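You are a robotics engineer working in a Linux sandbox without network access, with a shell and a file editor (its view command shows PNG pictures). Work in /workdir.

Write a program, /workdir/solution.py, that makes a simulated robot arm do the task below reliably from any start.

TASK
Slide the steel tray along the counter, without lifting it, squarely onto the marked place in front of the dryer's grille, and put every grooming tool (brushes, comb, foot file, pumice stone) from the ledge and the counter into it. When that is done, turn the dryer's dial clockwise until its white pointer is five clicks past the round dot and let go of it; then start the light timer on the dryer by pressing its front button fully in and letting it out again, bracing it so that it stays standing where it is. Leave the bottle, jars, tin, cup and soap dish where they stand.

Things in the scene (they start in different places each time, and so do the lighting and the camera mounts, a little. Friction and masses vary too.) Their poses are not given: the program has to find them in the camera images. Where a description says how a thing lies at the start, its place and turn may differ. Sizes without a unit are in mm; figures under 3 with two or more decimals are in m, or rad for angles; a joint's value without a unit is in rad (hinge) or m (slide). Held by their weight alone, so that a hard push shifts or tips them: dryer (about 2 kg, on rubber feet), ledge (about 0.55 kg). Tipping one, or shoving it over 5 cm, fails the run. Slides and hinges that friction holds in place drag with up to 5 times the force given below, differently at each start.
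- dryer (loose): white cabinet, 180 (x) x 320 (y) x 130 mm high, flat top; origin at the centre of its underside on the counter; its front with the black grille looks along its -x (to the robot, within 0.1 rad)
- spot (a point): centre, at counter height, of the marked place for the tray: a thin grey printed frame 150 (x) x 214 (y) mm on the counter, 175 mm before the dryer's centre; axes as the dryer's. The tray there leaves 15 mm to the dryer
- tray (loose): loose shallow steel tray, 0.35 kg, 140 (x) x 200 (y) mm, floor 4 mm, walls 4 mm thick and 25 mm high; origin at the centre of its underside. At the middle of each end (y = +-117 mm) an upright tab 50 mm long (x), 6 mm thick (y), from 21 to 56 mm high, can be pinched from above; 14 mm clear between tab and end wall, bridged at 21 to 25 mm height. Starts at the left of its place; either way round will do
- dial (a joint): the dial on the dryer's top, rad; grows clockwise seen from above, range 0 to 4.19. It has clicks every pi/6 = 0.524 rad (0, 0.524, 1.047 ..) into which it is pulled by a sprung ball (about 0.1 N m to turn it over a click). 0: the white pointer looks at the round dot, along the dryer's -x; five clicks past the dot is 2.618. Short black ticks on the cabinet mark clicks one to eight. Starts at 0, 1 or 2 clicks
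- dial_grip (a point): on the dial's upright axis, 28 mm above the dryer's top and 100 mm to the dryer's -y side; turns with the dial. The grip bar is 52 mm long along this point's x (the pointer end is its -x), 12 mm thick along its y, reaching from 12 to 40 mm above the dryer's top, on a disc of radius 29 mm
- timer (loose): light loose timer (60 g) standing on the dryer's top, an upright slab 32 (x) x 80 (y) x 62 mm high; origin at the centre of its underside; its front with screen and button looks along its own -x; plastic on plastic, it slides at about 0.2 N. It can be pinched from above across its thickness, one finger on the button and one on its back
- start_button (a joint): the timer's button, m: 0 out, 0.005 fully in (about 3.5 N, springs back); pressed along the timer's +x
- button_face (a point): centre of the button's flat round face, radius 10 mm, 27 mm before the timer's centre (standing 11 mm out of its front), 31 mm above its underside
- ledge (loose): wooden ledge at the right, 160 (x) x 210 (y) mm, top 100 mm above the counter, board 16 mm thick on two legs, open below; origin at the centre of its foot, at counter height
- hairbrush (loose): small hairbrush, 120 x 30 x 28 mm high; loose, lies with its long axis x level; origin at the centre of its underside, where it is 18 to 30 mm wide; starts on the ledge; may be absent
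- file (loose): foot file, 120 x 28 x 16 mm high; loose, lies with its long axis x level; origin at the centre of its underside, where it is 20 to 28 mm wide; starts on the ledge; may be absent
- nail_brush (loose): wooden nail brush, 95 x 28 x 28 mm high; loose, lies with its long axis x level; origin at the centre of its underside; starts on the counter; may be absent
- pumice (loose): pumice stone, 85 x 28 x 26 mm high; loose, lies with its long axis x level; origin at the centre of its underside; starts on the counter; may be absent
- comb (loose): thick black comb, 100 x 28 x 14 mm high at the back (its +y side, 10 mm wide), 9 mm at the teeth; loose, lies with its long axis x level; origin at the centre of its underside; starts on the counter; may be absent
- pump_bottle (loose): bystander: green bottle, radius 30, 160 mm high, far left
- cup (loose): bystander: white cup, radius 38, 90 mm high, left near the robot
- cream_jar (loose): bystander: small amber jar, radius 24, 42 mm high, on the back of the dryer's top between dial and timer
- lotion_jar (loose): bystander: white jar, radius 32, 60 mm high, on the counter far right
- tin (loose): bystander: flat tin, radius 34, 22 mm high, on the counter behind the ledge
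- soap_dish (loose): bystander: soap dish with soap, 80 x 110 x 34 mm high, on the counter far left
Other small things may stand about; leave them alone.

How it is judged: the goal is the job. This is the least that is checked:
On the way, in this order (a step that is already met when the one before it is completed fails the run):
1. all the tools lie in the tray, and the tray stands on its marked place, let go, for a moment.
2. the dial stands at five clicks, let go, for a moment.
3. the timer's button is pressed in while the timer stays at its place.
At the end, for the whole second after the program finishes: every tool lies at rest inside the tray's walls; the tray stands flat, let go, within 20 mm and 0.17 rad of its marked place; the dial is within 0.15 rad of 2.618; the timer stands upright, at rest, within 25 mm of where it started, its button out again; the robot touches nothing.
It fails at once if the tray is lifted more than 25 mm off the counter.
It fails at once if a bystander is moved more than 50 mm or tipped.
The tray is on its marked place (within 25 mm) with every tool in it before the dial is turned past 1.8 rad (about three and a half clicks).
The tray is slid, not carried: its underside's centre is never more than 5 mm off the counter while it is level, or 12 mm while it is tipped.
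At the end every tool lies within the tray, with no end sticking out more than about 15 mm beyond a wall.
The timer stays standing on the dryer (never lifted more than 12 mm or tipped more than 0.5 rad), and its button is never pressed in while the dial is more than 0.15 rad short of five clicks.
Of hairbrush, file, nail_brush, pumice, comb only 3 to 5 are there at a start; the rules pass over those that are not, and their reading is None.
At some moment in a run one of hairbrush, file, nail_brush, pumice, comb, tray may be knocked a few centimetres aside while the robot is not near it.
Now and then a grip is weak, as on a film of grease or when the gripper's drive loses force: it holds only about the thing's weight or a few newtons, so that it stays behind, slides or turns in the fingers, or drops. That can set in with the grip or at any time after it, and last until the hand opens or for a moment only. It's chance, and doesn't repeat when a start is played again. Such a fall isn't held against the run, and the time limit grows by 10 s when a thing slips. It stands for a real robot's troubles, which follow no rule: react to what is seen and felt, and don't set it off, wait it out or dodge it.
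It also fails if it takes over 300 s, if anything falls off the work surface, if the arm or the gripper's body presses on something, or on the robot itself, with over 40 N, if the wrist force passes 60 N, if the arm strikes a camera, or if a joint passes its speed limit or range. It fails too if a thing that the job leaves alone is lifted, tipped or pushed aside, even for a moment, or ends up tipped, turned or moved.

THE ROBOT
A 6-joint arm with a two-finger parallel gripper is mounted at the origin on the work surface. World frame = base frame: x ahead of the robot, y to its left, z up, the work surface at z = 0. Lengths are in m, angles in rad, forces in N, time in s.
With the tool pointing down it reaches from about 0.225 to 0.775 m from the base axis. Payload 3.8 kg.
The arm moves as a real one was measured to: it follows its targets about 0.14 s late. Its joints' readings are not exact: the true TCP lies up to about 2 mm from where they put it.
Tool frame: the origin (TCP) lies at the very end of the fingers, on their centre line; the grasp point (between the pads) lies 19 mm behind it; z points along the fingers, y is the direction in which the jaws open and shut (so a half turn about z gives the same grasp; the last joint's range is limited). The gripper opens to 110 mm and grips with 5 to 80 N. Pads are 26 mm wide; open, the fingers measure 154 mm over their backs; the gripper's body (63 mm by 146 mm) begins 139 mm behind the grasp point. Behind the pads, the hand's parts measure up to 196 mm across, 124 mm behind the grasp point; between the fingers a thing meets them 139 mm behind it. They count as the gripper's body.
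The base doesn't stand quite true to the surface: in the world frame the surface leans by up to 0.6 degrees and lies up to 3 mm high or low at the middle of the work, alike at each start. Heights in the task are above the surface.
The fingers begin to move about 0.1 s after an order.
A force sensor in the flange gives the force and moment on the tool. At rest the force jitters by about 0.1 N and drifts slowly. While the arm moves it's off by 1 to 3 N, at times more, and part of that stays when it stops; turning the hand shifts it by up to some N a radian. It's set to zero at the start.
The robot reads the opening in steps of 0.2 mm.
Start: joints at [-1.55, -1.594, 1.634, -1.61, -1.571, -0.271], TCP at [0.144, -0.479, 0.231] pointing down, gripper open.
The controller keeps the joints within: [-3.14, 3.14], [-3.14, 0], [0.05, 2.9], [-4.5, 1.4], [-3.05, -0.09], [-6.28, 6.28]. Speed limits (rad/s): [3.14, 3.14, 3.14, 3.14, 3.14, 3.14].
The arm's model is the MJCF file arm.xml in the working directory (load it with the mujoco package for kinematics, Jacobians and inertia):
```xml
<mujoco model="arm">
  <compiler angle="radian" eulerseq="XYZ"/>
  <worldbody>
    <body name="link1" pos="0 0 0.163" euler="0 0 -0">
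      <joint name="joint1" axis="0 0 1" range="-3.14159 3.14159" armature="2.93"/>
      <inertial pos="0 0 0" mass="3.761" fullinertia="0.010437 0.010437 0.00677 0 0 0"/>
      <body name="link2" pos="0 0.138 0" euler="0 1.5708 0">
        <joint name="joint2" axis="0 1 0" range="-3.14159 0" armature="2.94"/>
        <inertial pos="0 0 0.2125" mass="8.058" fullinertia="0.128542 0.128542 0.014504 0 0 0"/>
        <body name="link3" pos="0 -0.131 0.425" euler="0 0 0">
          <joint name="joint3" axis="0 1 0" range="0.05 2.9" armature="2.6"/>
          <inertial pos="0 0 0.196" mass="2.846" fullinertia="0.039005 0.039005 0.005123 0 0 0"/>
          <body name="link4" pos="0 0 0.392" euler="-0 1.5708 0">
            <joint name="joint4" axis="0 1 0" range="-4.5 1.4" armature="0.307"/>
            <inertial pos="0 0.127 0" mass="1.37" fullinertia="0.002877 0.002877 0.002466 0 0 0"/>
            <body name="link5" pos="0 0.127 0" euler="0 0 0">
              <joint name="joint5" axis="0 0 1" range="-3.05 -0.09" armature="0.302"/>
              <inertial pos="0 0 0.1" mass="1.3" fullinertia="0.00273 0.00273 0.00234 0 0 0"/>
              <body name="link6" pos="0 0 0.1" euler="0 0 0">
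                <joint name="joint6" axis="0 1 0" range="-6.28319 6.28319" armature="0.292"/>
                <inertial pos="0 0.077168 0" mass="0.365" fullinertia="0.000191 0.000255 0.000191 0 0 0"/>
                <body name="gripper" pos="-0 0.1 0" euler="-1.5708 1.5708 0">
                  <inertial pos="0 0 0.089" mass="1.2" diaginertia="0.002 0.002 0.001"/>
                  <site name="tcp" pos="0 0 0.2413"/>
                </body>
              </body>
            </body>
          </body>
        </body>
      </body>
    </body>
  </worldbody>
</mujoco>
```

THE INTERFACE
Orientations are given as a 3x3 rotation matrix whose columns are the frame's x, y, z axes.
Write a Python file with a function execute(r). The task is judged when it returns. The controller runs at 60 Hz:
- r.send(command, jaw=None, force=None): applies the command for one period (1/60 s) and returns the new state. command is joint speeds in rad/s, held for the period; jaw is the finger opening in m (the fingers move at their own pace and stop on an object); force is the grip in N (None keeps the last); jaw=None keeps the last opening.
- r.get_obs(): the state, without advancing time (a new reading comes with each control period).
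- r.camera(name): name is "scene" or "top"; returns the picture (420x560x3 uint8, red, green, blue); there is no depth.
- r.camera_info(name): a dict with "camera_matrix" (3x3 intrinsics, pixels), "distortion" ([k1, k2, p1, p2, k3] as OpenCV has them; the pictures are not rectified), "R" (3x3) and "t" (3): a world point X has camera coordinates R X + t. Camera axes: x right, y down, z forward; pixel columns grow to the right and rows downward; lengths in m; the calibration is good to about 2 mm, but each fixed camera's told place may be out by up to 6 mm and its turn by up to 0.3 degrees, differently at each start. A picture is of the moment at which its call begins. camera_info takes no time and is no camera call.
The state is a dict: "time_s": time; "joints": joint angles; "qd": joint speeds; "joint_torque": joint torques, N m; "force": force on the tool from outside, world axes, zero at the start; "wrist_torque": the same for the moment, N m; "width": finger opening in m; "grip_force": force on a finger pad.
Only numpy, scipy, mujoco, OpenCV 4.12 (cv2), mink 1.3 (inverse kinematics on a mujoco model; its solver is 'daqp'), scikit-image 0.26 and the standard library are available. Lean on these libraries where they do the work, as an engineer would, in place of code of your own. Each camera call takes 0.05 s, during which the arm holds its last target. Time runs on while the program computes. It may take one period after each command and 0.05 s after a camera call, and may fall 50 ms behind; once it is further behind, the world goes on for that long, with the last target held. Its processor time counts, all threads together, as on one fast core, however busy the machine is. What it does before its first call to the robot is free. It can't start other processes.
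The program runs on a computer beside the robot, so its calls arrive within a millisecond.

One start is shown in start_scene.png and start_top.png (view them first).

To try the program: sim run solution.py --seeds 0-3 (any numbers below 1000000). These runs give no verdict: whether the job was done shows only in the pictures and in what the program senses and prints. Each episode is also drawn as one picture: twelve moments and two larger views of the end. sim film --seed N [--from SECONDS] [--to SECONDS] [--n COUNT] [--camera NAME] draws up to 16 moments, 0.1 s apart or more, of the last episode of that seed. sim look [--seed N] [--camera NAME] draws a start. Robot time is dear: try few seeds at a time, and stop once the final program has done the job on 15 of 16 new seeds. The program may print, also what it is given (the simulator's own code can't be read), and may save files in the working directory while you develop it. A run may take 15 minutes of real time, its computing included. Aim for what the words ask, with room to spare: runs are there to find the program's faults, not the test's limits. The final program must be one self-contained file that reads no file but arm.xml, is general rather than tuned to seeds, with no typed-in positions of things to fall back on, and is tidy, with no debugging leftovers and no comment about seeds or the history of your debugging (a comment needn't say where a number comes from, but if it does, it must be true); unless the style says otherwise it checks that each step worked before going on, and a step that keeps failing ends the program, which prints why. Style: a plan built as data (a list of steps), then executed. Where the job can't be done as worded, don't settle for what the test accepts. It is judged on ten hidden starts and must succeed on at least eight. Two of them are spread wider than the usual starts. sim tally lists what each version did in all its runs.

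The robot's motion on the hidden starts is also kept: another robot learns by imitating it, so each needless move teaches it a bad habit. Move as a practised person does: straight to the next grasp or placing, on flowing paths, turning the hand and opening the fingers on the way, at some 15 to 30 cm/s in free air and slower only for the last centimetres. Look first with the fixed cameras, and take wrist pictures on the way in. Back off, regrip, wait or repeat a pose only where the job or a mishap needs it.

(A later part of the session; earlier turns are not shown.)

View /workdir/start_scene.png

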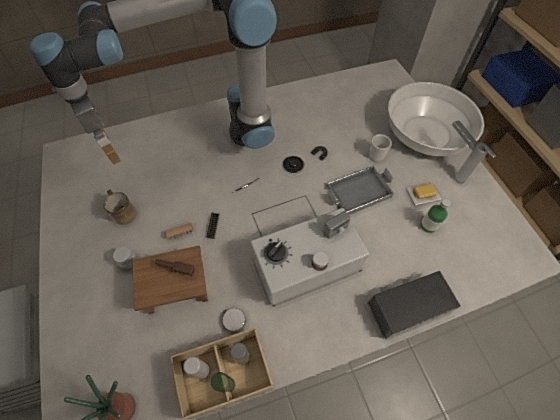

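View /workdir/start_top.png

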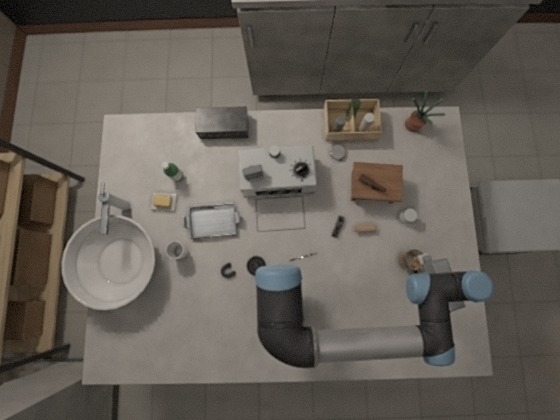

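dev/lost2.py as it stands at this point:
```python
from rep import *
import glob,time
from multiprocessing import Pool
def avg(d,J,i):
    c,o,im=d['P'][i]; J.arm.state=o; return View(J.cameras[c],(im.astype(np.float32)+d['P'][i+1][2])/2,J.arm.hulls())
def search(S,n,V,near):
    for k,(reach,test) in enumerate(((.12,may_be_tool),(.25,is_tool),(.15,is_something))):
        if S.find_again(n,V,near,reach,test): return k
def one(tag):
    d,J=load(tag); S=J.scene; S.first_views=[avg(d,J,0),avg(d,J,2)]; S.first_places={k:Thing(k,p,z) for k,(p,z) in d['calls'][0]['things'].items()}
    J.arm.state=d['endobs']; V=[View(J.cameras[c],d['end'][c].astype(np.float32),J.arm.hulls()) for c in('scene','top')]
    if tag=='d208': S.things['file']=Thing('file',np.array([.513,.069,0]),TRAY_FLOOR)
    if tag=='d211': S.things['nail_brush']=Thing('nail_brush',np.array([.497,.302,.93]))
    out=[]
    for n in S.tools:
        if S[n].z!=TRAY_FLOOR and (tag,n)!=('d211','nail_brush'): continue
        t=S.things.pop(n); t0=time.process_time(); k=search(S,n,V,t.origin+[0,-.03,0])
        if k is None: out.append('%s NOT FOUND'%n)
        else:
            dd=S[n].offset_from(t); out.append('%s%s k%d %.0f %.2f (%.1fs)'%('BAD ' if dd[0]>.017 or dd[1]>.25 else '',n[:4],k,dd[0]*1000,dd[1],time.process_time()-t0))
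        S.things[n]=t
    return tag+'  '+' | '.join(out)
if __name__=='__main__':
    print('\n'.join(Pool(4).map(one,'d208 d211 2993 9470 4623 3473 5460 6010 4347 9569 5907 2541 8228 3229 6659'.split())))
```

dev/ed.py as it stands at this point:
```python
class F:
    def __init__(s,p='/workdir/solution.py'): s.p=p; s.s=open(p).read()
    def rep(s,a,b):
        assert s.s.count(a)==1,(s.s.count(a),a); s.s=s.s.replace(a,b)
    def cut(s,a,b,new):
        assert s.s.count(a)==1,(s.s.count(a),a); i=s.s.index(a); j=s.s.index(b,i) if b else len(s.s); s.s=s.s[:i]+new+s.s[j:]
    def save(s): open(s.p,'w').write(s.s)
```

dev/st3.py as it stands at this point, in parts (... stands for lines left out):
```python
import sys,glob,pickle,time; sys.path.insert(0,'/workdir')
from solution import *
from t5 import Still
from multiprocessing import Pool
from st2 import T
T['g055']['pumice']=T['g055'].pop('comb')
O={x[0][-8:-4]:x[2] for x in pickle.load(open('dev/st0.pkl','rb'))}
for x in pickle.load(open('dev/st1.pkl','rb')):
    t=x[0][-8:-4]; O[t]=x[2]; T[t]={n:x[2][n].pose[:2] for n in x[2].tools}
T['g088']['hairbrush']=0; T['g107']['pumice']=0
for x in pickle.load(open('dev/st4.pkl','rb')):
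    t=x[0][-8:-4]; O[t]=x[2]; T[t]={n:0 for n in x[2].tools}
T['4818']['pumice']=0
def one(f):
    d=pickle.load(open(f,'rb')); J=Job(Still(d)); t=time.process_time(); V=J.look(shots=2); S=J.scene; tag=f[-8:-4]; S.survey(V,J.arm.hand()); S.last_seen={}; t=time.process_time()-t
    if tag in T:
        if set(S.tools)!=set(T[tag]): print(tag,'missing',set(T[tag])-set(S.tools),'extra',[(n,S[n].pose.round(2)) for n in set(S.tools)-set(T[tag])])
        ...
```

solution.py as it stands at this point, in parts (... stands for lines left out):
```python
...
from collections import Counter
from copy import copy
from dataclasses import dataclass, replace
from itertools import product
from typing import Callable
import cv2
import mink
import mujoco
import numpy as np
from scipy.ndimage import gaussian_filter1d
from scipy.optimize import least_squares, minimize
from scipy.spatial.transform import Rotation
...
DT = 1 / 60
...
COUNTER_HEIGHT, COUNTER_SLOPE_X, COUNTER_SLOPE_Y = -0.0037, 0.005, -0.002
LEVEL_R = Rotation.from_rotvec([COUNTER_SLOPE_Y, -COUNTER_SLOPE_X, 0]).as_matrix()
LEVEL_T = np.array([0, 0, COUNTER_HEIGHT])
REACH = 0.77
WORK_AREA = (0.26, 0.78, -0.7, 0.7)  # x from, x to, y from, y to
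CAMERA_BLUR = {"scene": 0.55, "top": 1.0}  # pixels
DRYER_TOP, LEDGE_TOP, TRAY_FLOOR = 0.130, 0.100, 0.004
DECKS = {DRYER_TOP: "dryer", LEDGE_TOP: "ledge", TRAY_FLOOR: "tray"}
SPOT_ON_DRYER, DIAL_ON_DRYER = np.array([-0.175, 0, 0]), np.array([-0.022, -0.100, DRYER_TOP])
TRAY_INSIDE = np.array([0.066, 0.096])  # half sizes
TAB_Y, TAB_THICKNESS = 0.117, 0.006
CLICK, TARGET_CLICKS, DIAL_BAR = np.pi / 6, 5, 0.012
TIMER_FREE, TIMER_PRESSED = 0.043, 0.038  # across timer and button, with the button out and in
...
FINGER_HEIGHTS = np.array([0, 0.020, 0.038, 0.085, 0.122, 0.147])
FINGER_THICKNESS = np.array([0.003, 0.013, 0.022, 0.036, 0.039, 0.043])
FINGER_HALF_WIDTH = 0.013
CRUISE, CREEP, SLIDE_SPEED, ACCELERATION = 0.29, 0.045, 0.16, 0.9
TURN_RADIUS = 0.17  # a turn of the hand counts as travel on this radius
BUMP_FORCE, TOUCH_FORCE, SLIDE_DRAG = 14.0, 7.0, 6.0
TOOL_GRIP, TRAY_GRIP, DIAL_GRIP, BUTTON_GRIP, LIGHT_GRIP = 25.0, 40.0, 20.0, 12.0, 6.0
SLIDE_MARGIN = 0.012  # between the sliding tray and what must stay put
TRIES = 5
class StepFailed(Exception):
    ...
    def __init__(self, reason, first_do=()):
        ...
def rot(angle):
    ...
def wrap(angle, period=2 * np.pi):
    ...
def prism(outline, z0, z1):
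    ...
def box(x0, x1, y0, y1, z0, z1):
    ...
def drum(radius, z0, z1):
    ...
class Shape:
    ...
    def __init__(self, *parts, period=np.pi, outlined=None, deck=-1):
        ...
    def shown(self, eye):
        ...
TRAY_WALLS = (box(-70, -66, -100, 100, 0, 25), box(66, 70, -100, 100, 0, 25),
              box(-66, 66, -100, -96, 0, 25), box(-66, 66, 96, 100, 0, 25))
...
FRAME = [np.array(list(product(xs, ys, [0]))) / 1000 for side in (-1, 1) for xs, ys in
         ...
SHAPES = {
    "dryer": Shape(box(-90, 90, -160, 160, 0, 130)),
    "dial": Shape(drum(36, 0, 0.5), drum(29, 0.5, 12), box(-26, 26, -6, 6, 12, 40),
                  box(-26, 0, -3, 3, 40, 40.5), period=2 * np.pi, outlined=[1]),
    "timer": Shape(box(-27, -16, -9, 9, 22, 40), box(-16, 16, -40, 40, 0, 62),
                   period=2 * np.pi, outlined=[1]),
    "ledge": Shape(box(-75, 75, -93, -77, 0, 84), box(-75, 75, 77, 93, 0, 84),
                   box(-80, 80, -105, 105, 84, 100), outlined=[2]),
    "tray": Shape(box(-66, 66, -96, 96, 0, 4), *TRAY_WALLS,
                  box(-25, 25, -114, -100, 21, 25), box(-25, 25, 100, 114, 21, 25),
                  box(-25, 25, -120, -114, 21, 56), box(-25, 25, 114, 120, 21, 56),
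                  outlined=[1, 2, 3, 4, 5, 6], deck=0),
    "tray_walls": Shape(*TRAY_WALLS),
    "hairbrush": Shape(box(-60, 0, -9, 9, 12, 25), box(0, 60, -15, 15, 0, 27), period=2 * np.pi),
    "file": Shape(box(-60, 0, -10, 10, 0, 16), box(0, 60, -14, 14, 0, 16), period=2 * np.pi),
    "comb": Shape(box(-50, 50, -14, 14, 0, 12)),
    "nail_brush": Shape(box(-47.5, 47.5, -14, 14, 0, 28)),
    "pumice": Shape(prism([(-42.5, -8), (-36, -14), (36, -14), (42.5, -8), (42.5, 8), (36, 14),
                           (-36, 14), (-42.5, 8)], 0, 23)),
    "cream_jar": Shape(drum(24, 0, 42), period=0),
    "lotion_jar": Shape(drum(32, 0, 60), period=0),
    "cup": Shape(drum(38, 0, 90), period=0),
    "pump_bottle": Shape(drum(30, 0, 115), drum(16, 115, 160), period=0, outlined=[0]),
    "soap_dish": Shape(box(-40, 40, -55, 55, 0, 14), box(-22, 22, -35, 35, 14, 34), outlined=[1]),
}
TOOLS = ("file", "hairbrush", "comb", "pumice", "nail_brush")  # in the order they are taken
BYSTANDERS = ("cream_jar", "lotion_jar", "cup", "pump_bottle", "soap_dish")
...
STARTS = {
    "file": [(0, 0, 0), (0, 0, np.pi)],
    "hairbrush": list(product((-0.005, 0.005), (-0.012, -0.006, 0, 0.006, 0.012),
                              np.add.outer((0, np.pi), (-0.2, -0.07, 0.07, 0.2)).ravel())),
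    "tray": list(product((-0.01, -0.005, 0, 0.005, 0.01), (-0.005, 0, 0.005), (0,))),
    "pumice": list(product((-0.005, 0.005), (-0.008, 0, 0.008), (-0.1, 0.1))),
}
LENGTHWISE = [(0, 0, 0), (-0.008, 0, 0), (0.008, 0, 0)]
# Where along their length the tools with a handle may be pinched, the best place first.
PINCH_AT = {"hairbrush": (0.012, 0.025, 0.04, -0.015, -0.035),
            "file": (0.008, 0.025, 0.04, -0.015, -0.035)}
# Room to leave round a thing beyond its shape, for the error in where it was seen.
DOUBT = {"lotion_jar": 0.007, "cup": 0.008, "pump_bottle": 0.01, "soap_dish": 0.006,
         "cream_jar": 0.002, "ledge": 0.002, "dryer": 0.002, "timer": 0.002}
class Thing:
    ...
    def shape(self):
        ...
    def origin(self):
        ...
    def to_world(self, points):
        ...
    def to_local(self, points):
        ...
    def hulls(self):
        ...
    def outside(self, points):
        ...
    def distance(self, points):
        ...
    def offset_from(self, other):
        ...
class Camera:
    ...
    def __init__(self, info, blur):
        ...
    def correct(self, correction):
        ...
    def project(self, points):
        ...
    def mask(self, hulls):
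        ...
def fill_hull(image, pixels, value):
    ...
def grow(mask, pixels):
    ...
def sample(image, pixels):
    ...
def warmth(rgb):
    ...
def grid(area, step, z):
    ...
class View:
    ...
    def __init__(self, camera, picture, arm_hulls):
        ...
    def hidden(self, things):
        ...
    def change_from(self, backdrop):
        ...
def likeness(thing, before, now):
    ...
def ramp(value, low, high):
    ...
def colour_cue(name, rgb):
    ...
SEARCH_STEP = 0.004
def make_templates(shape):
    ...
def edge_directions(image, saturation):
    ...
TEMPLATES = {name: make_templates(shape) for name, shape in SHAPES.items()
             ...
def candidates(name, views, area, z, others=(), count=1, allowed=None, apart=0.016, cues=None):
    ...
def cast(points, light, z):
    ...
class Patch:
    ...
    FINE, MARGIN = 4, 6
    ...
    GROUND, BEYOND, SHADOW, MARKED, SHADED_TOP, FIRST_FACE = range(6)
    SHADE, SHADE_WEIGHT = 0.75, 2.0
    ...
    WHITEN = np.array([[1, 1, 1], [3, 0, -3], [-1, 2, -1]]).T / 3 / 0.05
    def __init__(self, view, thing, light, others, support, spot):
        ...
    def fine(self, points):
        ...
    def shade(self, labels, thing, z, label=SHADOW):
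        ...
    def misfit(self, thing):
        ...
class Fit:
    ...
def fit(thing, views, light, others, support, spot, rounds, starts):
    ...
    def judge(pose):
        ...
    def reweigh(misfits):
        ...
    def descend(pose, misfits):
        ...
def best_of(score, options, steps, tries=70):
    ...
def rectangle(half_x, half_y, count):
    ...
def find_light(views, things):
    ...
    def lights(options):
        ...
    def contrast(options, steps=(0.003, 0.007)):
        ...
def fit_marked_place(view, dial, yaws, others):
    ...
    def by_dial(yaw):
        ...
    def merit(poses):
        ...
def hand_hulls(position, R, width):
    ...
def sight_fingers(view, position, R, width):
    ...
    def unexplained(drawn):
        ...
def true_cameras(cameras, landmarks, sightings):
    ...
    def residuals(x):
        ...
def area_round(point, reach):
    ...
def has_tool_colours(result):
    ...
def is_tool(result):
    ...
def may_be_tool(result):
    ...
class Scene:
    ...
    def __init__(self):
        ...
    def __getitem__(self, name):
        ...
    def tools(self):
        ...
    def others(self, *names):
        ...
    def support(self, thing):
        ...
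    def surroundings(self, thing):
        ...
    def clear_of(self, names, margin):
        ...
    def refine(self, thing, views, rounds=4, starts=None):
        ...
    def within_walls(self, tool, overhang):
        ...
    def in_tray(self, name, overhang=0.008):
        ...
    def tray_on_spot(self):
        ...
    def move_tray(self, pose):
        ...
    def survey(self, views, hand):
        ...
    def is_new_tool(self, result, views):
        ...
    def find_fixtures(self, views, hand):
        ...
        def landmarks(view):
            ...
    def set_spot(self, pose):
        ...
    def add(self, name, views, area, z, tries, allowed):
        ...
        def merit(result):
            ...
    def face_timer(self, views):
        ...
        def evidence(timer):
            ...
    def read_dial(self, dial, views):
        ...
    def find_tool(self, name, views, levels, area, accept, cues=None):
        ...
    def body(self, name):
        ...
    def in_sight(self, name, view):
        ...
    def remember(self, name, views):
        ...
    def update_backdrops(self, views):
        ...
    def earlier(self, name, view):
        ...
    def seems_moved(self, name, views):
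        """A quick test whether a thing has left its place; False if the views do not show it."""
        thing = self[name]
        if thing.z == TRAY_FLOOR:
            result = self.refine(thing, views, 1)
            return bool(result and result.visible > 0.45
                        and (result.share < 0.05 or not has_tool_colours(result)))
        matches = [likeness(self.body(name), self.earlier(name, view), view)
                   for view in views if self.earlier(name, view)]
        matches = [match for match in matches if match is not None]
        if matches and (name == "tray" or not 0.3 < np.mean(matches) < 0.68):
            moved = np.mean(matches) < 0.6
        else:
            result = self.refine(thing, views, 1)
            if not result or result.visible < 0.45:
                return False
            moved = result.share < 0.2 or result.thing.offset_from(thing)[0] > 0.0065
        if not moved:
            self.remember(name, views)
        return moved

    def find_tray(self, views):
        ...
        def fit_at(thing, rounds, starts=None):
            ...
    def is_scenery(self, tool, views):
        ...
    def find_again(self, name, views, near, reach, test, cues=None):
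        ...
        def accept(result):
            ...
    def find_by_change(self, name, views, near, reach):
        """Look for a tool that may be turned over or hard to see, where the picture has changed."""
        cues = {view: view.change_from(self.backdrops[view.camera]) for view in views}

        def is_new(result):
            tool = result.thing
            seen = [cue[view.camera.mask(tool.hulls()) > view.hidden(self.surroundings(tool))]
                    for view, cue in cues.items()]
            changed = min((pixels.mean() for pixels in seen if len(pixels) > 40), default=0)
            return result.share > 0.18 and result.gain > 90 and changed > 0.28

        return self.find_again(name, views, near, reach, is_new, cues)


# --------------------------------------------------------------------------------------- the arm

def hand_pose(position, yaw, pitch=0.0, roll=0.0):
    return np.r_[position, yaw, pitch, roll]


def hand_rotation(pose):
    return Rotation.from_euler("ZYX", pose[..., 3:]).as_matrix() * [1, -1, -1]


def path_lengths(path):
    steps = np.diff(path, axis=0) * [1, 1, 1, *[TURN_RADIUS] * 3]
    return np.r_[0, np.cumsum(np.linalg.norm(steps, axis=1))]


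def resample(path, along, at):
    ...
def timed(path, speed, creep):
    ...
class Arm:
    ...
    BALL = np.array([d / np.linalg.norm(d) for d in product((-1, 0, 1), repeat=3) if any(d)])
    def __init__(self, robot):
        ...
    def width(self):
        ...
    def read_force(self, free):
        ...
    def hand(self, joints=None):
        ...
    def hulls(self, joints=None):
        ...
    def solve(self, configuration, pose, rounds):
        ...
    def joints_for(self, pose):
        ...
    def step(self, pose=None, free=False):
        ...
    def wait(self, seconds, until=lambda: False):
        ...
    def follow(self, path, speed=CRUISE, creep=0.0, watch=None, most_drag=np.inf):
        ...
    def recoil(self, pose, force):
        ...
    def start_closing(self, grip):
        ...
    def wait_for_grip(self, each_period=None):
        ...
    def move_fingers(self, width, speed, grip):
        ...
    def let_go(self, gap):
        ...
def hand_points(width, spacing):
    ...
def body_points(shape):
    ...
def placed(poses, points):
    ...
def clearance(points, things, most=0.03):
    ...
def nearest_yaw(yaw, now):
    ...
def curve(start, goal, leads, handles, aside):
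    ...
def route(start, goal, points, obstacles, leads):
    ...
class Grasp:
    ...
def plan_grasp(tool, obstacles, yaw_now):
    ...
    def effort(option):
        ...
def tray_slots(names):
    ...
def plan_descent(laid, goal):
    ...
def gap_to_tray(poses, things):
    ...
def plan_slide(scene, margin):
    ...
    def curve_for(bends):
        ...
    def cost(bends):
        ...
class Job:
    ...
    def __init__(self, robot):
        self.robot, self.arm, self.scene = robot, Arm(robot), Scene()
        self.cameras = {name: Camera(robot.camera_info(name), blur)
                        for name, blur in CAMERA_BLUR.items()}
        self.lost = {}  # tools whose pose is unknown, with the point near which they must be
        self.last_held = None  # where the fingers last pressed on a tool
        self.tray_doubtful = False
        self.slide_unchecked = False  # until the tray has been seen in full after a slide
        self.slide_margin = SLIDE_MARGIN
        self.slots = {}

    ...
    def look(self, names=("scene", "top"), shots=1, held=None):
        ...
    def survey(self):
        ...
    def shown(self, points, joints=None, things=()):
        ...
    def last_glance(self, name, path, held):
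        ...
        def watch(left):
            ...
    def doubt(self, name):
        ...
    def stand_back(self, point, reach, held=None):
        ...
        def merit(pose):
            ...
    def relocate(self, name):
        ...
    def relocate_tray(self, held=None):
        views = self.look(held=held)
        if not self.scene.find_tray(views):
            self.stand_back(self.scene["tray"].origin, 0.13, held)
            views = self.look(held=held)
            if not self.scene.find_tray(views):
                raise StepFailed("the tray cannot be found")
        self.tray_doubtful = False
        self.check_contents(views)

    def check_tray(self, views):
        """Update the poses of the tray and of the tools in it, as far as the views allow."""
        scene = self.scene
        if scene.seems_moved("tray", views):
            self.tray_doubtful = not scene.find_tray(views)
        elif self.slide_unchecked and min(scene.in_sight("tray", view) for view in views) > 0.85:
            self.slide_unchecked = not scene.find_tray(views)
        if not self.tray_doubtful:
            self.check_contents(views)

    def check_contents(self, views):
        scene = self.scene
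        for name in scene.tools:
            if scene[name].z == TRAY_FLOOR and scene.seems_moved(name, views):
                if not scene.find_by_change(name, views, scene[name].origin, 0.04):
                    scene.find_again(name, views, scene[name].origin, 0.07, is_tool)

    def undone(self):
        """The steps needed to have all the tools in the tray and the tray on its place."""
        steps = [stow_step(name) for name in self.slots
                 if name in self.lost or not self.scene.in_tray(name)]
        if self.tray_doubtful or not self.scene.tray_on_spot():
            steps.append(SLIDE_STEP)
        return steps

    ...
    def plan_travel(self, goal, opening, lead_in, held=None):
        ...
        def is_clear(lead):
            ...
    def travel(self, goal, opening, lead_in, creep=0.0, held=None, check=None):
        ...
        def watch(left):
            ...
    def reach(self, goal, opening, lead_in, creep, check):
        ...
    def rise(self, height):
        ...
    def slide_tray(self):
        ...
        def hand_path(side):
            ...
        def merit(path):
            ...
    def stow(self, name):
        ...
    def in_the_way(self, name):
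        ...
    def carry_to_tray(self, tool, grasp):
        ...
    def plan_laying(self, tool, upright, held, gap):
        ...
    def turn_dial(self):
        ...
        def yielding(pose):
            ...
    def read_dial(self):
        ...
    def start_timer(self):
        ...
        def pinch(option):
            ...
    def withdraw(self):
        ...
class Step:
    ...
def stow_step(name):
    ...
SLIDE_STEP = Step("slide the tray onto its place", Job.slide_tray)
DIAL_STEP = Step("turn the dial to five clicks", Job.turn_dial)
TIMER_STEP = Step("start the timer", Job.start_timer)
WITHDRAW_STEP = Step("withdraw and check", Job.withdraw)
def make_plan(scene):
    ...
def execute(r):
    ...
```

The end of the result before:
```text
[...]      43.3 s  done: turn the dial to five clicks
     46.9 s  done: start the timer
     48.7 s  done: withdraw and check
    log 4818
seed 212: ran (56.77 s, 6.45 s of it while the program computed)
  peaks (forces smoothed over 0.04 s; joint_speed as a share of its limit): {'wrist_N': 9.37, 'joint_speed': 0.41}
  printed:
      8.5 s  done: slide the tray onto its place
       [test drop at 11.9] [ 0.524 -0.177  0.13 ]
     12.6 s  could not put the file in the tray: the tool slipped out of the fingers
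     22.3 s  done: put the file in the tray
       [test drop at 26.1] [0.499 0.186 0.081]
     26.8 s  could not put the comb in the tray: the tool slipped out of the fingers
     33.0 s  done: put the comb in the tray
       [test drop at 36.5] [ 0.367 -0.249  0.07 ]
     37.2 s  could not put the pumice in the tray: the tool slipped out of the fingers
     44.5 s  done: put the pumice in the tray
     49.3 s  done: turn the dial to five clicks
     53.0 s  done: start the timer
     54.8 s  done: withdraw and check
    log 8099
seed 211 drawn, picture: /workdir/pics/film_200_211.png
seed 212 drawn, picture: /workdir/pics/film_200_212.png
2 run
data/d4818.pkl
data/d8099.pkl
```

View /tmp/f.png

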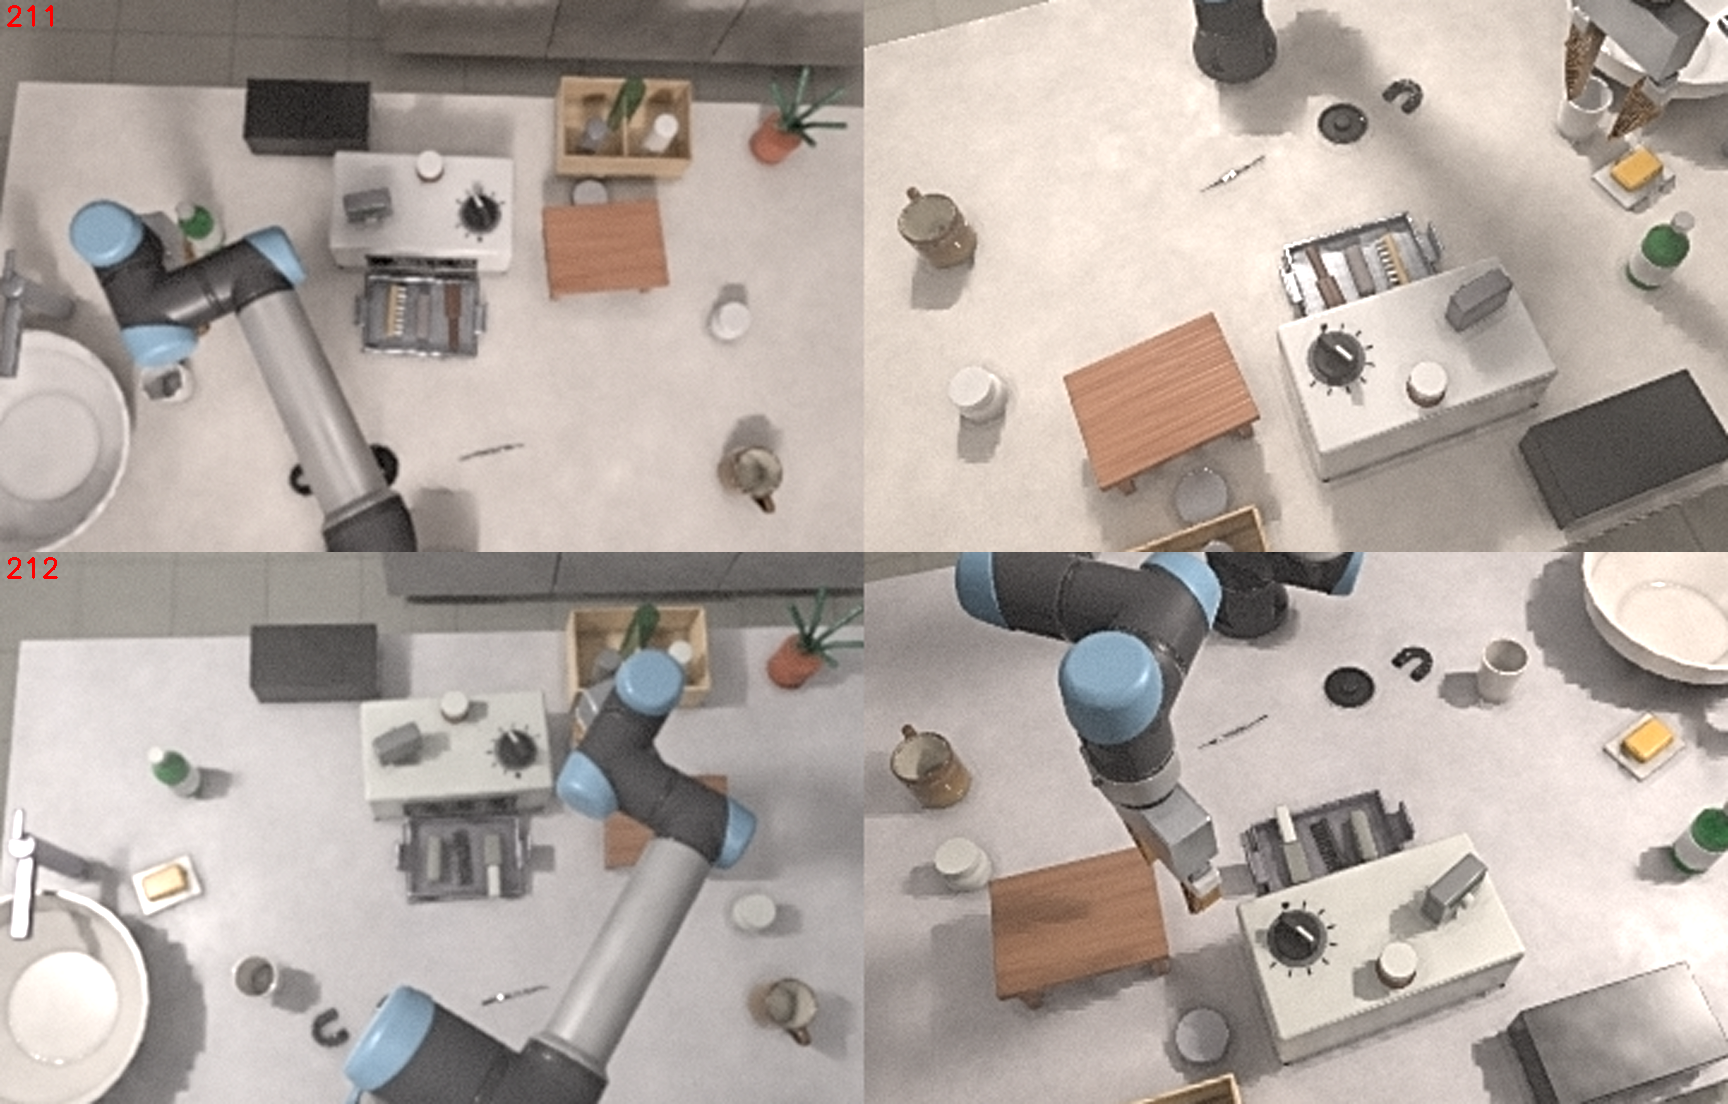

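```bash
cd /workdir && export OPENBLAS_NUM_THREADS=1 OMP_NUM_THREADS=1 PYTHONUNBUFFERED=1 && mv data/d8099.pkl data/rd212.bak; mv data/d4818.pkl data/rd211c.bak; python dev/rep.py d212; cat > dev/ov.py <<'E'
from lost2 import *
def one(tag):
  d,J=load(tag); S=J.scene; o=tag+'\n'
  for c in d['calls']:
    if c['name']!='tray' or c['nv']<2: continue
    S.things={k:Thing(k,p,z) for k,(p,z) in c['things'].items()}
    V=[view(d,J,i) for i in range(c['pic']-2,c['pic'])] if d['P'][c['pic']-2][0]=='scene' else [avg(d,J,c['pic']-4),avg(d,J,c['pic']-2)]
    out=[]
    for n in ('file','hairbrush'):
        if n in S.things and S[n].z==TRAY_FLOOR:
            q=S.refine(S[n],V,3,[(x,0,0) for x in(-.024,-.016,-.008,0,.008,.016,.024)])
            if q: out.append('%s %+.0f (%.2f %d v%.2f)'%(n[:4],1000*S[n].to_local(q.thing.origin)[0],q.share,q.gain,q.visible))
    if out: o+='  %.1f %s '%(c['t'],['%.1f'%S.in_sight('tray',v) for v in V])+' '.join(out)+'\n'
  return o
if __name__=='__main__': print(''.join(Pool(4).map(one,'d212 d208b d211c 2993 9470 4623 3473 5460 6010 4347 9569 5907 2541 8228 3229 6659'.split())))
E
python dev/ov.py
```

View /tmp/c.png

```text
5.6 tray       nv1       None
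9.5 file       nv1       None
10.3 tray       nv2       None
14.7 tray       nv2       None
17.1 file       nv1       None
18.5 tray       nv2       None
20.5 tray       nv1       None
24.1 comb       nv1       None
24.8 tray       nv2       None
24.8 file       nv2       share 0.15 gain 131 vis 0.87 d [-2.   0.1 11.6]
28.3 tray       nv2       None
29.4 comb       nv1       None
30.5 tray       nv2       None
30.5 file       nv2       share 0.40 gain 541 vis 0.87 d [ -4.3  -1.  -28.2]
31.8 tray       nv1       None
34.7 pumice     nv1       None
35.6 tray       nv2       None
35.6 file       nv2       share 0.41 gain 572 vis 0.87 d [ -4.4  -1.1 -38.8]
35.6 comb       nv2       share 0.67 gain 1150 vis 1.00 d [ 0.2 -0.6 31.9]
38.9 tray       nv2       None
40.7 pumice     nv1       None
41.6 tray       nv2       None
41.6 file       nv2       share 0.43 gain 590 vis 0.87 d [ -4.4  -1.  -38.7]
41.6 comb       nv2       share 0.67 gain 1152 vis 1.00 d [ 0.5 -1.5 74.4]
43.3 tray       nv1       None
46.6 tray       nv2       None
46.6 file       nv2       share 0.42 gain 238 vis 0.87 d [ -5.9  -2.6 -40. ]
46.6 comb       nv2 MOVED share 0.55 gain 290 vis 1.00 d [ -0.9   3.2 162.6]
46.6 pumice     nv2       share 0.46 gain 358 vis 1.00 d [ -0.5   2.7 -52.5]
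54.8 tray       nv2       None
54.8 file       nv2       share 0.44 gain 626 vis 0.87 d [ -4.5  -1.3 -14.7]
54.8 comb       nv2 MOVED share 0.49 gain 573 vis 1.00 d [ -2.1  -2.4 102.7]
54.8 pumice     nv2       share 0.50 gain 476 vis 0.98 d [  2.1   2.  -36.9]
d212
  24.8 ['1.0', '0.7'] file -27 (0.29 249 v0.87)
  28.3 ['1.0', '0.6'] file -28 (0.57 429 v0.62)
  30.5 ['1.0', '0.8'] file -24 (0.52 712 v0.87)
  35.6 ['1.0', '1.0'] file -27 (0.55 754 v0.87)
  38.9 ['1.0', '0.0'] file +1 (0.42 230 v0.62)
  41.6 ['1.0', '1.0'] file -27 (0.55 762 v0.87)
  46.6 ['0.3', '0.9'] file -24 (0.62 350 v0.87)
  54.8 ['1.0', '1.0'] file -25 (0.57 816 v0.87)
d208b
  21.1 ['1.0', '1.0'] file +1 (0.51 705 v0.87)
  25.1 ['1.0', '0.8'] file -1 (0.42 389 v0.80)
  30.1 ['1.0', '0.6'] file +2 (0.61 813 v0.87) hair +2 (0.58 539 v0.85)
  33.1 ['1.0', '0.5'] file +2 (0.60 796 v0.87) hair +4 (0.51 384 v0.77)
  37.7 ['0.1', '0.9'] file +1 (0.65 464 v0.87) hair +16 (0.37 157 v0.89)
  47.3 ['1.0', '1.0'] file +1 (0.61 592 v0.72) hair -8 (0.50 389 v0.63)
d211c
  20.6 ['1.0', '1.0'] hair +3 (0.71 1301 v0.88)
  24.2 ['1.0', '0.9'] hair +4 (0.71 1368 v0.88)
  29.3 ['1.0', '0.6'] hair +2 (0.68 1284 v0.88)
  32.4 ['1.0', '0.7'] hair +11 (0.28 542 v0.88)
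  39.7 ['0.2', '1.0'] hair -3 (0.67 432 v0.88)
  48.7 ['1.0', '1.0'] hair -4 (0.63 1153 v0.88)
2993
  16.6 ['1.0', '1.0'] hair +7 (0.66 1325 v0.85)
  22.8 ['1.0', '1.0'] hair +10 (0.62 1114 v0.85)
  27.9 ['0.0', '0.9'] hair -0 (0.13 83 v0.85)
  35.4 ['1.0', '1.0'] hair +5 (0.16 252 v0.85)
9470
  17.9 ['1.0', '1.0'] file +1 (0.53 831 v0.91)
  22.9 ['1.0', '1.0'] file +2 (0.48 625 v0.91)
  28.1 ['0.5', '0.8'] file -0 (0.37 146 v0.91)
  37.6 ['1.0', '1.0'] file +1 (0.52 819 v0.91)
4623
  17.2 ['1.0', '1.0'] file +1 (0.46 471 v0.89)
  23.3 ['1.0', '1.0'] file +2 (0.48 507 v0.89) hair +2 (0.72 1083 v0.89)
  28.8 ['0.1', '0.9'] file -1 (0.54 281 v0.89) hair +1 (0.72 470 v0.89)
  37.6 ['1.0', '1.0'] file +1 (0.58 547 v0.89) hair +8 (0.69 726 v0.89)
3473
  16.5 ['1.0', '1.0'] file +1 (0.35 394 v0.91)
  22.8 ['1.0', '1.0'] file +1 (0.31 322 v0.91) hair +5 (0.67 1194 v0.85)
  28.1 ['0.2', '0.9'] file +3 (0.19 75 v0.91) hair +6 (0.63 473 v0.85)
  36.6 ['0.9', '1.0'] file -7 (0.30 294 v0.91) hair +4 (0.60 840 v0.85)
5460
  19.9 ['1.0', '1.0'] file +0 (0.56 893 v0.87)
  25.3 ['1.0', '1.0'] file +1 (0.48 498 v0.86) hair +2 (0.32 209 v0.87)
  31.1 ['1.0', '0.7'] file +2 (0.46 478 v0.86) hair +3 (0.41 225 v0.87)
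  37.5 ['1.0', '1.0'] file +2 (0.52 462 v0.85) hair +4 (0.33 210 v0.87)
  43.3 ['0.1', '0.9'] file +1 (0.59 242 v0.85) hair +6 (0.38 88 v0.83)
  51.7 ['1.0', '1.0'] file +3 (0.56 504 v0.85) hair +1 (0.31 229 v0.87)
6010
  17.1 ['1.0', '1.0'] hair +2 (0.67 965 v0.90)
  18.9 ['1.0', '1.0'] hair +1 (0.66 968 v0.90)
  23.8 ['1.0', '1.0'] hair +8 (0.60 640 v0.90)
  29.5 ['1.0', '0.9'] hair +6 (0.62 510 v0.90)
  34.5 ['0.5', '0.9'] hair +1 (0.59 165 v0.90)
  43.3 ['1.0', '1.0'] hair +4 (0.55 534 v0.90)
4347
  16.4 ['1.0', '1.0'] file -1 (0.51 785 v0.92)
  21.9 ['1.0', '1.0'] file -2 (0.55 690 v0.90) hair +4 (0.28 131 v0.86)
  24.8 ['1.0', '0.6'] file -1 (0.57 419 v0.55) hair -0 (0.51 102 v0.53)
  27.3 ['1.0', '1.0'] file -2 (0.57 708 v0.90) hair +6 (0.30 141 v0.86)
  33.7 ['1.0', '1.0'] file -2 (0.57 721 v0.90) hair +4 (0.28 137 v0.86)
  39.5 ['1.0', '1.0'] file -1 (0.64 581 v0.88) hair +3 (0.25 103 v0.86)
  44.5 ['0.2', '0.8'] file -2 (0.74 408 v0.88) hair +8 (0.19 18 v0.68)
  52.6 ['1.0', '1.0'] file -0 (0.69 670 v0.88) hair +1 (0.30 127 v0.86)
9569
  18.6 ['1.0', '0.8'] file -1 (0.43 556 v0.73)
  21.7 ['1.0', '1.0'] file -1 (0.46 640 v0.89)
  27.1 ['1.0', '1.0'] file -1 (0.50 548 v0.89) hair -2 (0.36 224 v0.86)
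  33.0 ['1.0', '1.0'] file -1 (0.50 554 v0.89) hair -3 (0.36 223 v0.86)
  38.3 ['1.0', '1.0'] file -1 (0.08 31 v0.89) hair -25 (0.13 135 v0.86)
  44.0 ['0.9', '0.4'] file -13 (0.55 308 v0.59) hair +6 (0.08 35 v0.66)
  46.1 ['0.4', '0.9'] file -16 (0.51 206 v0.89) hair +18 (0.17 30 v0.85)
  54.0 ['1.0', '1.0'] file -18 (0.44 388 v0.89) hair -4 (0.08 46 v0.86)
5907
  16.4 ['1.0', '1.0'] hair +7 (0.74 1199 v0.88)
  22.6 ['1.0', '1.0'] hair +5 (0.74 865 v0.88)
  27.9 ['0.4', '1.0'] hair +8 (0.77 476 v0.88)
  35.6 ['1.0', '1.0'] hair +8 (0.70 1123 v0.88)
2541
  16.5 ['1.0', '1.0'] file -1 (0.40 563 v0.87)
  20.8 ['1.0', '0.9'] file -1 (0.48 529 v0.87)
  25.4 ['0.4', '0.9'] file +6 (0.74 377 v0.87)
  33.7 ['1.0', '1.0'] file -1 (0.47 608 v0.87)
8228
  16.5 ['1.0', '1.0'] file -5 (0.49 603 v0.92)
  21.5 ['1.0', '1.0'] file -5 (0.41 349 v0.92) hair +4 (0.70 1028 v0.87)
  26.3 ['0.6', '0.9'] file -3 (0.58 322 v0.92) hair +3 (0.79 692 v0.87)
  35.7 ['1.0', '1.0'] file -5 (0.37 514 v0.92) hair +3 (0.47 759 v0.87)
3229
  17.4 ['1.0', '1.0'] file -2 (0.52 585 v0.90)
  22.2 ['1.0', '1.0'] file -1 (0.55 604 v0.90) hair +3 (0.37 181 v0.88)
  24.8 ['1.0', '0.7'] file -1 (0.59 442 v0.59) hair +2 (0.40 116 v0.57)
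  27.0 ['1.0', '1.0'] file -3 (0.54 597 v0.90) hair +4 (0.36 178 v0.88)
  33.4 ['1.0', '0.6'] file -2 (0.56 587 v0.90) hair +2 (0.37 167 v0.88)
  38.8 ['1.0', '1.0'] file -1 (0.63 559 v0.90) hair +3 (0.38 179 v0.88)
  43.6 ['0.1', '0.9'] file -3 (0.61 251 v0.90) hair +6 (0.24 53 v0.88)
  53.2 ['1.0', '1.0'] file -4 (0.60 508 v0.90) hair +3 (0.32 147 v0.88)
6659
  15.8 ['1.0', '1.0'] hair -9 (0.58 1360 v0.88)
  22.5 ['1.0', '1.0'] hair -10 (0.55 792 v0.88)
  28.0 ['1.0', '0.8'] hair -15 (0.29 271 v0.88)
  32.6 ['0.2', '0.9'] hair -17 (0.26 70 v0.88)
  41.2 ['1.0', '1.0'] hair -12 (0.30 208 v0.88)
```

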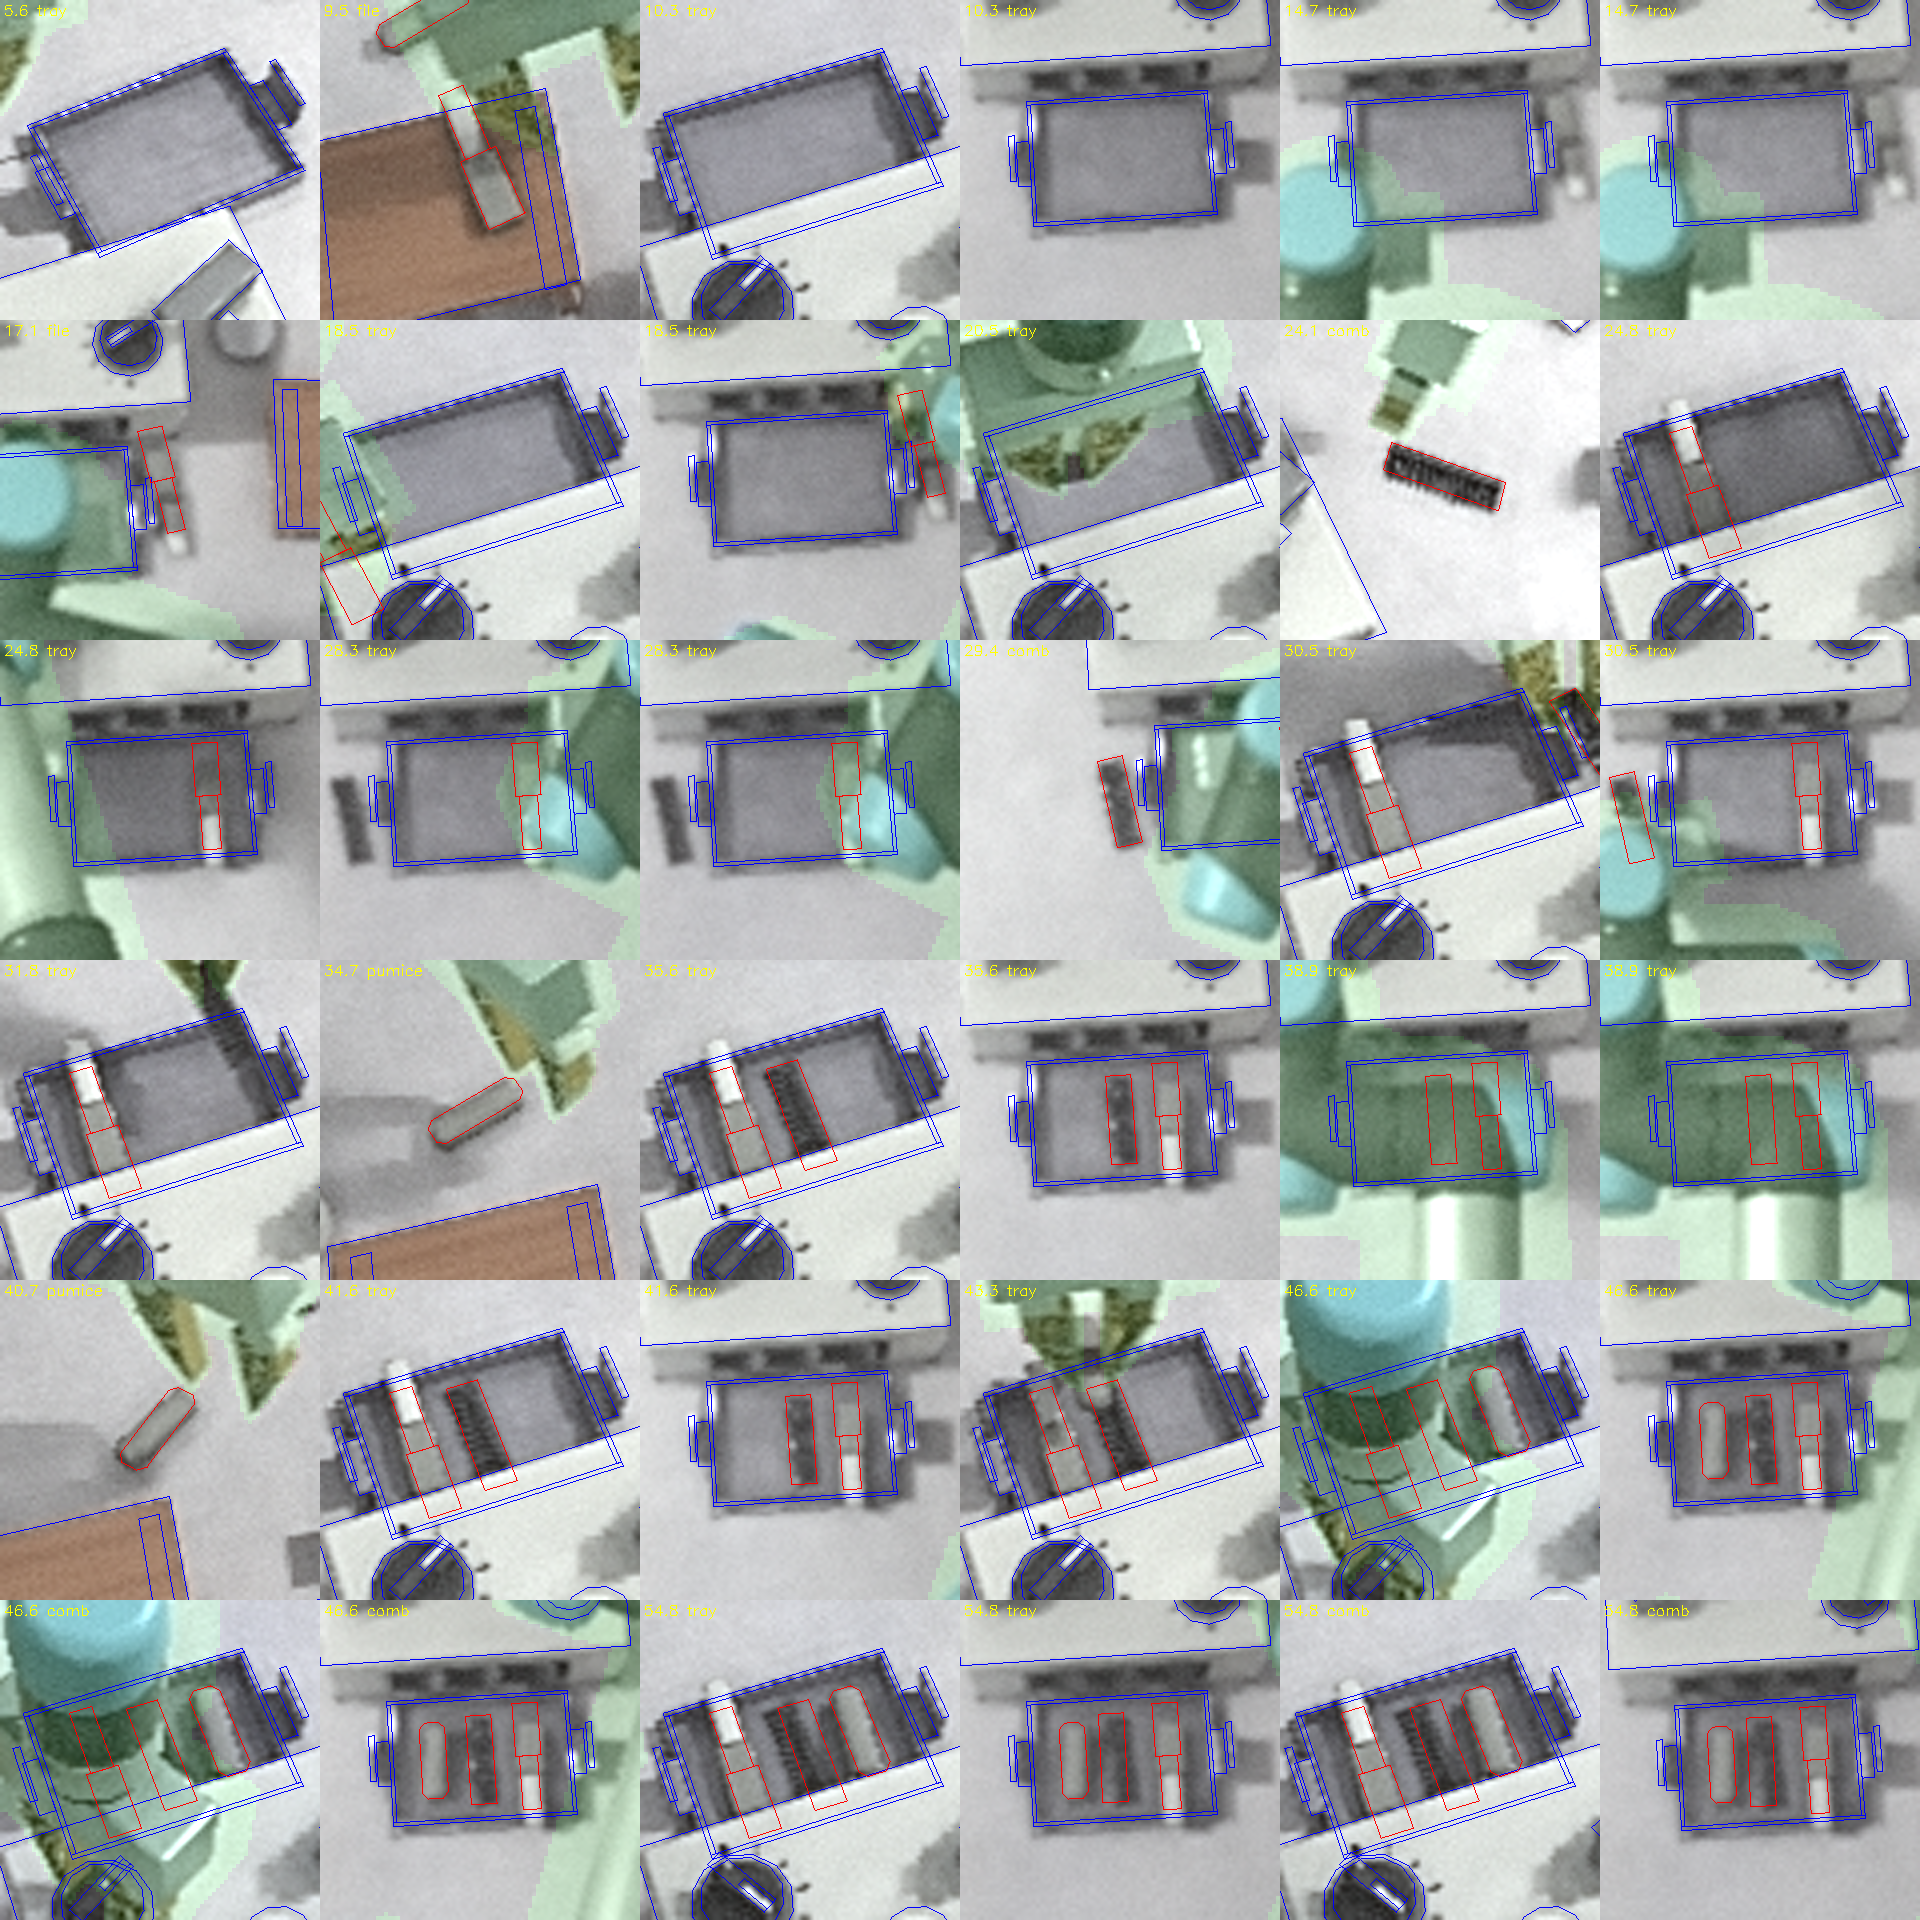

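```bash
cd /workdir/dev && export OPENBLAS_NUM_THREADS=1 OMP_NUM_THREADS=1 PYTHONUNBUFFERED=1 && cat > e26.py <<'E'
from ed import F
f=F()
f.rep('LENGTHWISE = [(0, 0, 0), (-0.008, 0, 0), (0.008, 0, 0)]','LENGTHWISE = [(x, 0, 0) for x in np.linspace(-0.024, 0.024, 7)]')
f.rep('''        if thing.z == TRAY_FLOOR:
            result = self.refine(thing, views, 1)
            return bool(result and result.visible > 0.45
                        and (result.share < 0.05 or not has_tool_colours(result)))
''','''        if thing.z == TRAY_FLOOR:
            return False  # these are followed by track_in_tray
''')
f.rep('''        return self.find_again(name, views, near, reach, is_new, cues)
''','''        return self.find_again(name, views, near, reach, is_new, cues)

    def track_in_tray(self, views):
        """Update the poses of the tools in the tray that clearly are not where they were laid."""
        for tool in [self[name] for name in self.tools if self[name].z == TRAY_FLOOR]:
            result = self.refine(tool, views, 1, LENGTHWISE[::3])
            if not result or result.visible < 0.45:
                continue
            if result.share < 0.05 or not has_tool_colours(result):
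                if not self.find_by_change(tool.name, views, tool.origin, 0.04):
                    self.find_again(tool.name, views, tool.origin, 0.07, is_tool)
            elif result.share > 0.45 and result.thing.offset_from(tool)[0] > 0.019:
                self.things[tool.name] = result.thing
''')
f.cut('''
    def check_contents(self''','''
    def undone''','')
f.s=f.s.replace('''        self.tray_doubtful = False
        self.check_contents(views)''','''        self.tray_doubtful = False
        self.scene.track_in_tray(views)''').replace('self.check_contents(views)','scene.track_in_tray(views)')
f.save()
E
python e26.py; cd ..; cat > dev/trk.py <<'E'
from lost2 import *
def one(tag):
    d,J=load(tag); S=J.scene; S.first_views=[avg(d,J,0),avg(d,J,2)]; S.first_places={k:Thing(k,p,z) for k,(p,z) in d['calls'][0]['things'].items()}
    S.update_backdrops(S.first_views); o=tag; T=[]
    for c in d['calls']:
        if c['name']!='tray' or c['nv']<2 or c['moved'] or d['P'][c['pic']-2][0]!='scene': continue
        V=[view(d,J,i) for i in range(c['pic']-2,c['pic'])]
        S.things={k:Thing(k,p,z) for k,(p,z) in c['things'].items()}; B=dict(S.things); t=time.process_time(); S.track_in_tray(V); T.append(round(time.process_time()-t,2))
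        for n in S.tools:
            if S[n] is not B[n]: o+=' [%.1f %s %s z%.3f %s]'%(c['t'],n,(B[n].to_local(S[n].origin)[:2]*1000).round(),S[n].z,'in' if S.in_tray(n) else 'OUT')
        S.update_backdrops(V)
    return o+' '+str(T)
if __name__=='__main__': print('\n'.join(Pool(4).map(one,'d212 d208b d211c 2993 9470 4623 3473 5460 6010 4347 9569 5907 2541 8228 3229 6659'.split())))
E
python dev/trk.py; sed -i "s#for x in pickle.load(open('dev/st4.pkl','rb')):#for x in pickle.load(open('dev/st4.pkl','rb'))+pickle.load(open('dev/st5.pkl','rb')):#" dev/st3.py; python dev/st3.py
```

```text
d212 [30.5 file [-23.   0.] z0.004 OUT] [35.6 file [-25.   0.] z0.004 OUT] [41.6 file [-25.   0.] z0.004 OUT] [46.6 file [-24.  -1.] z0.004 OUT] [46.6 comb [2. 8.] z0.004 in] [54.8 file [-24.  -0.] z0.004 OUT] [54.8 comb [-3. -6.] z0.004 in] [0.0, 0.0, 0.04, 0.03, 0.06, 0.06, 0.32, 0.81]
d208b [37.7 hairbrush [-17. -24.] z0.004 in] [0.0, 0.0, 0.03, 0.07, 0.06, 1.33, 0.1]
d211c [0.0, 0.0, 0.04, 0.04, 0.06, 0.06, 1.09]
2993 [27.9 hairbrush [ 12. -19.] z0.004 in] [35.4 hairbrush [ 12. -17.] z0.004 in] [0.0, 0.04, 0.07, 1.47, 3.53]
9470 [0.0, 0.04, 0.07, 0.84, 0.1]
4623 [0.0, 0.03, 0.06, 0.06, 0.1]
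3473 [0.0, 0.03, 0.06, 0.06, 0.11]
5460 [0.0, 0.0, 0.04, 0.07, 0.1, 0.13, 0.1, 0.15]
6010 [0.0, 0.0, 0.03, 0.04, 0.06, 0.09, 0.09, 0.12]
4347 [0.0, 0.0, 0.04, 0.07, 0.06, 0.09, 0.13, 0.1, 0.16]
9569 [0.0, 0.0, 0.04, 0.07, 0.1, 4.69, 0.13, 1.66]
5907 [0.0, 0.0, 0.03, 0.06, 0.06, 0.09]
2541 [25.4 comb [-15. -25.] z0.004 in] [0.0, 0.0, 0.03, 0.06, 0.73, 0.1]
8228 [0.0, 0.0, 0.04, 0.08, 0.08, 0.1]
3229 [0.0, 0.04, 0.07, 0.07, 0.09, 0.13, 0.1, 0.14]
6659 [28.0 comb [ 5. -7.] z0.004 in] [0.0, 0.03, 0.06, 0.92, 0.51, 0.97]
g088 hairbrush differs 0.017 2.94 [ 0.53 -0.42  6.28] [ 0.55 -0.42  3.34]
time [4.7471194  5.48025425 7.23370628]
```

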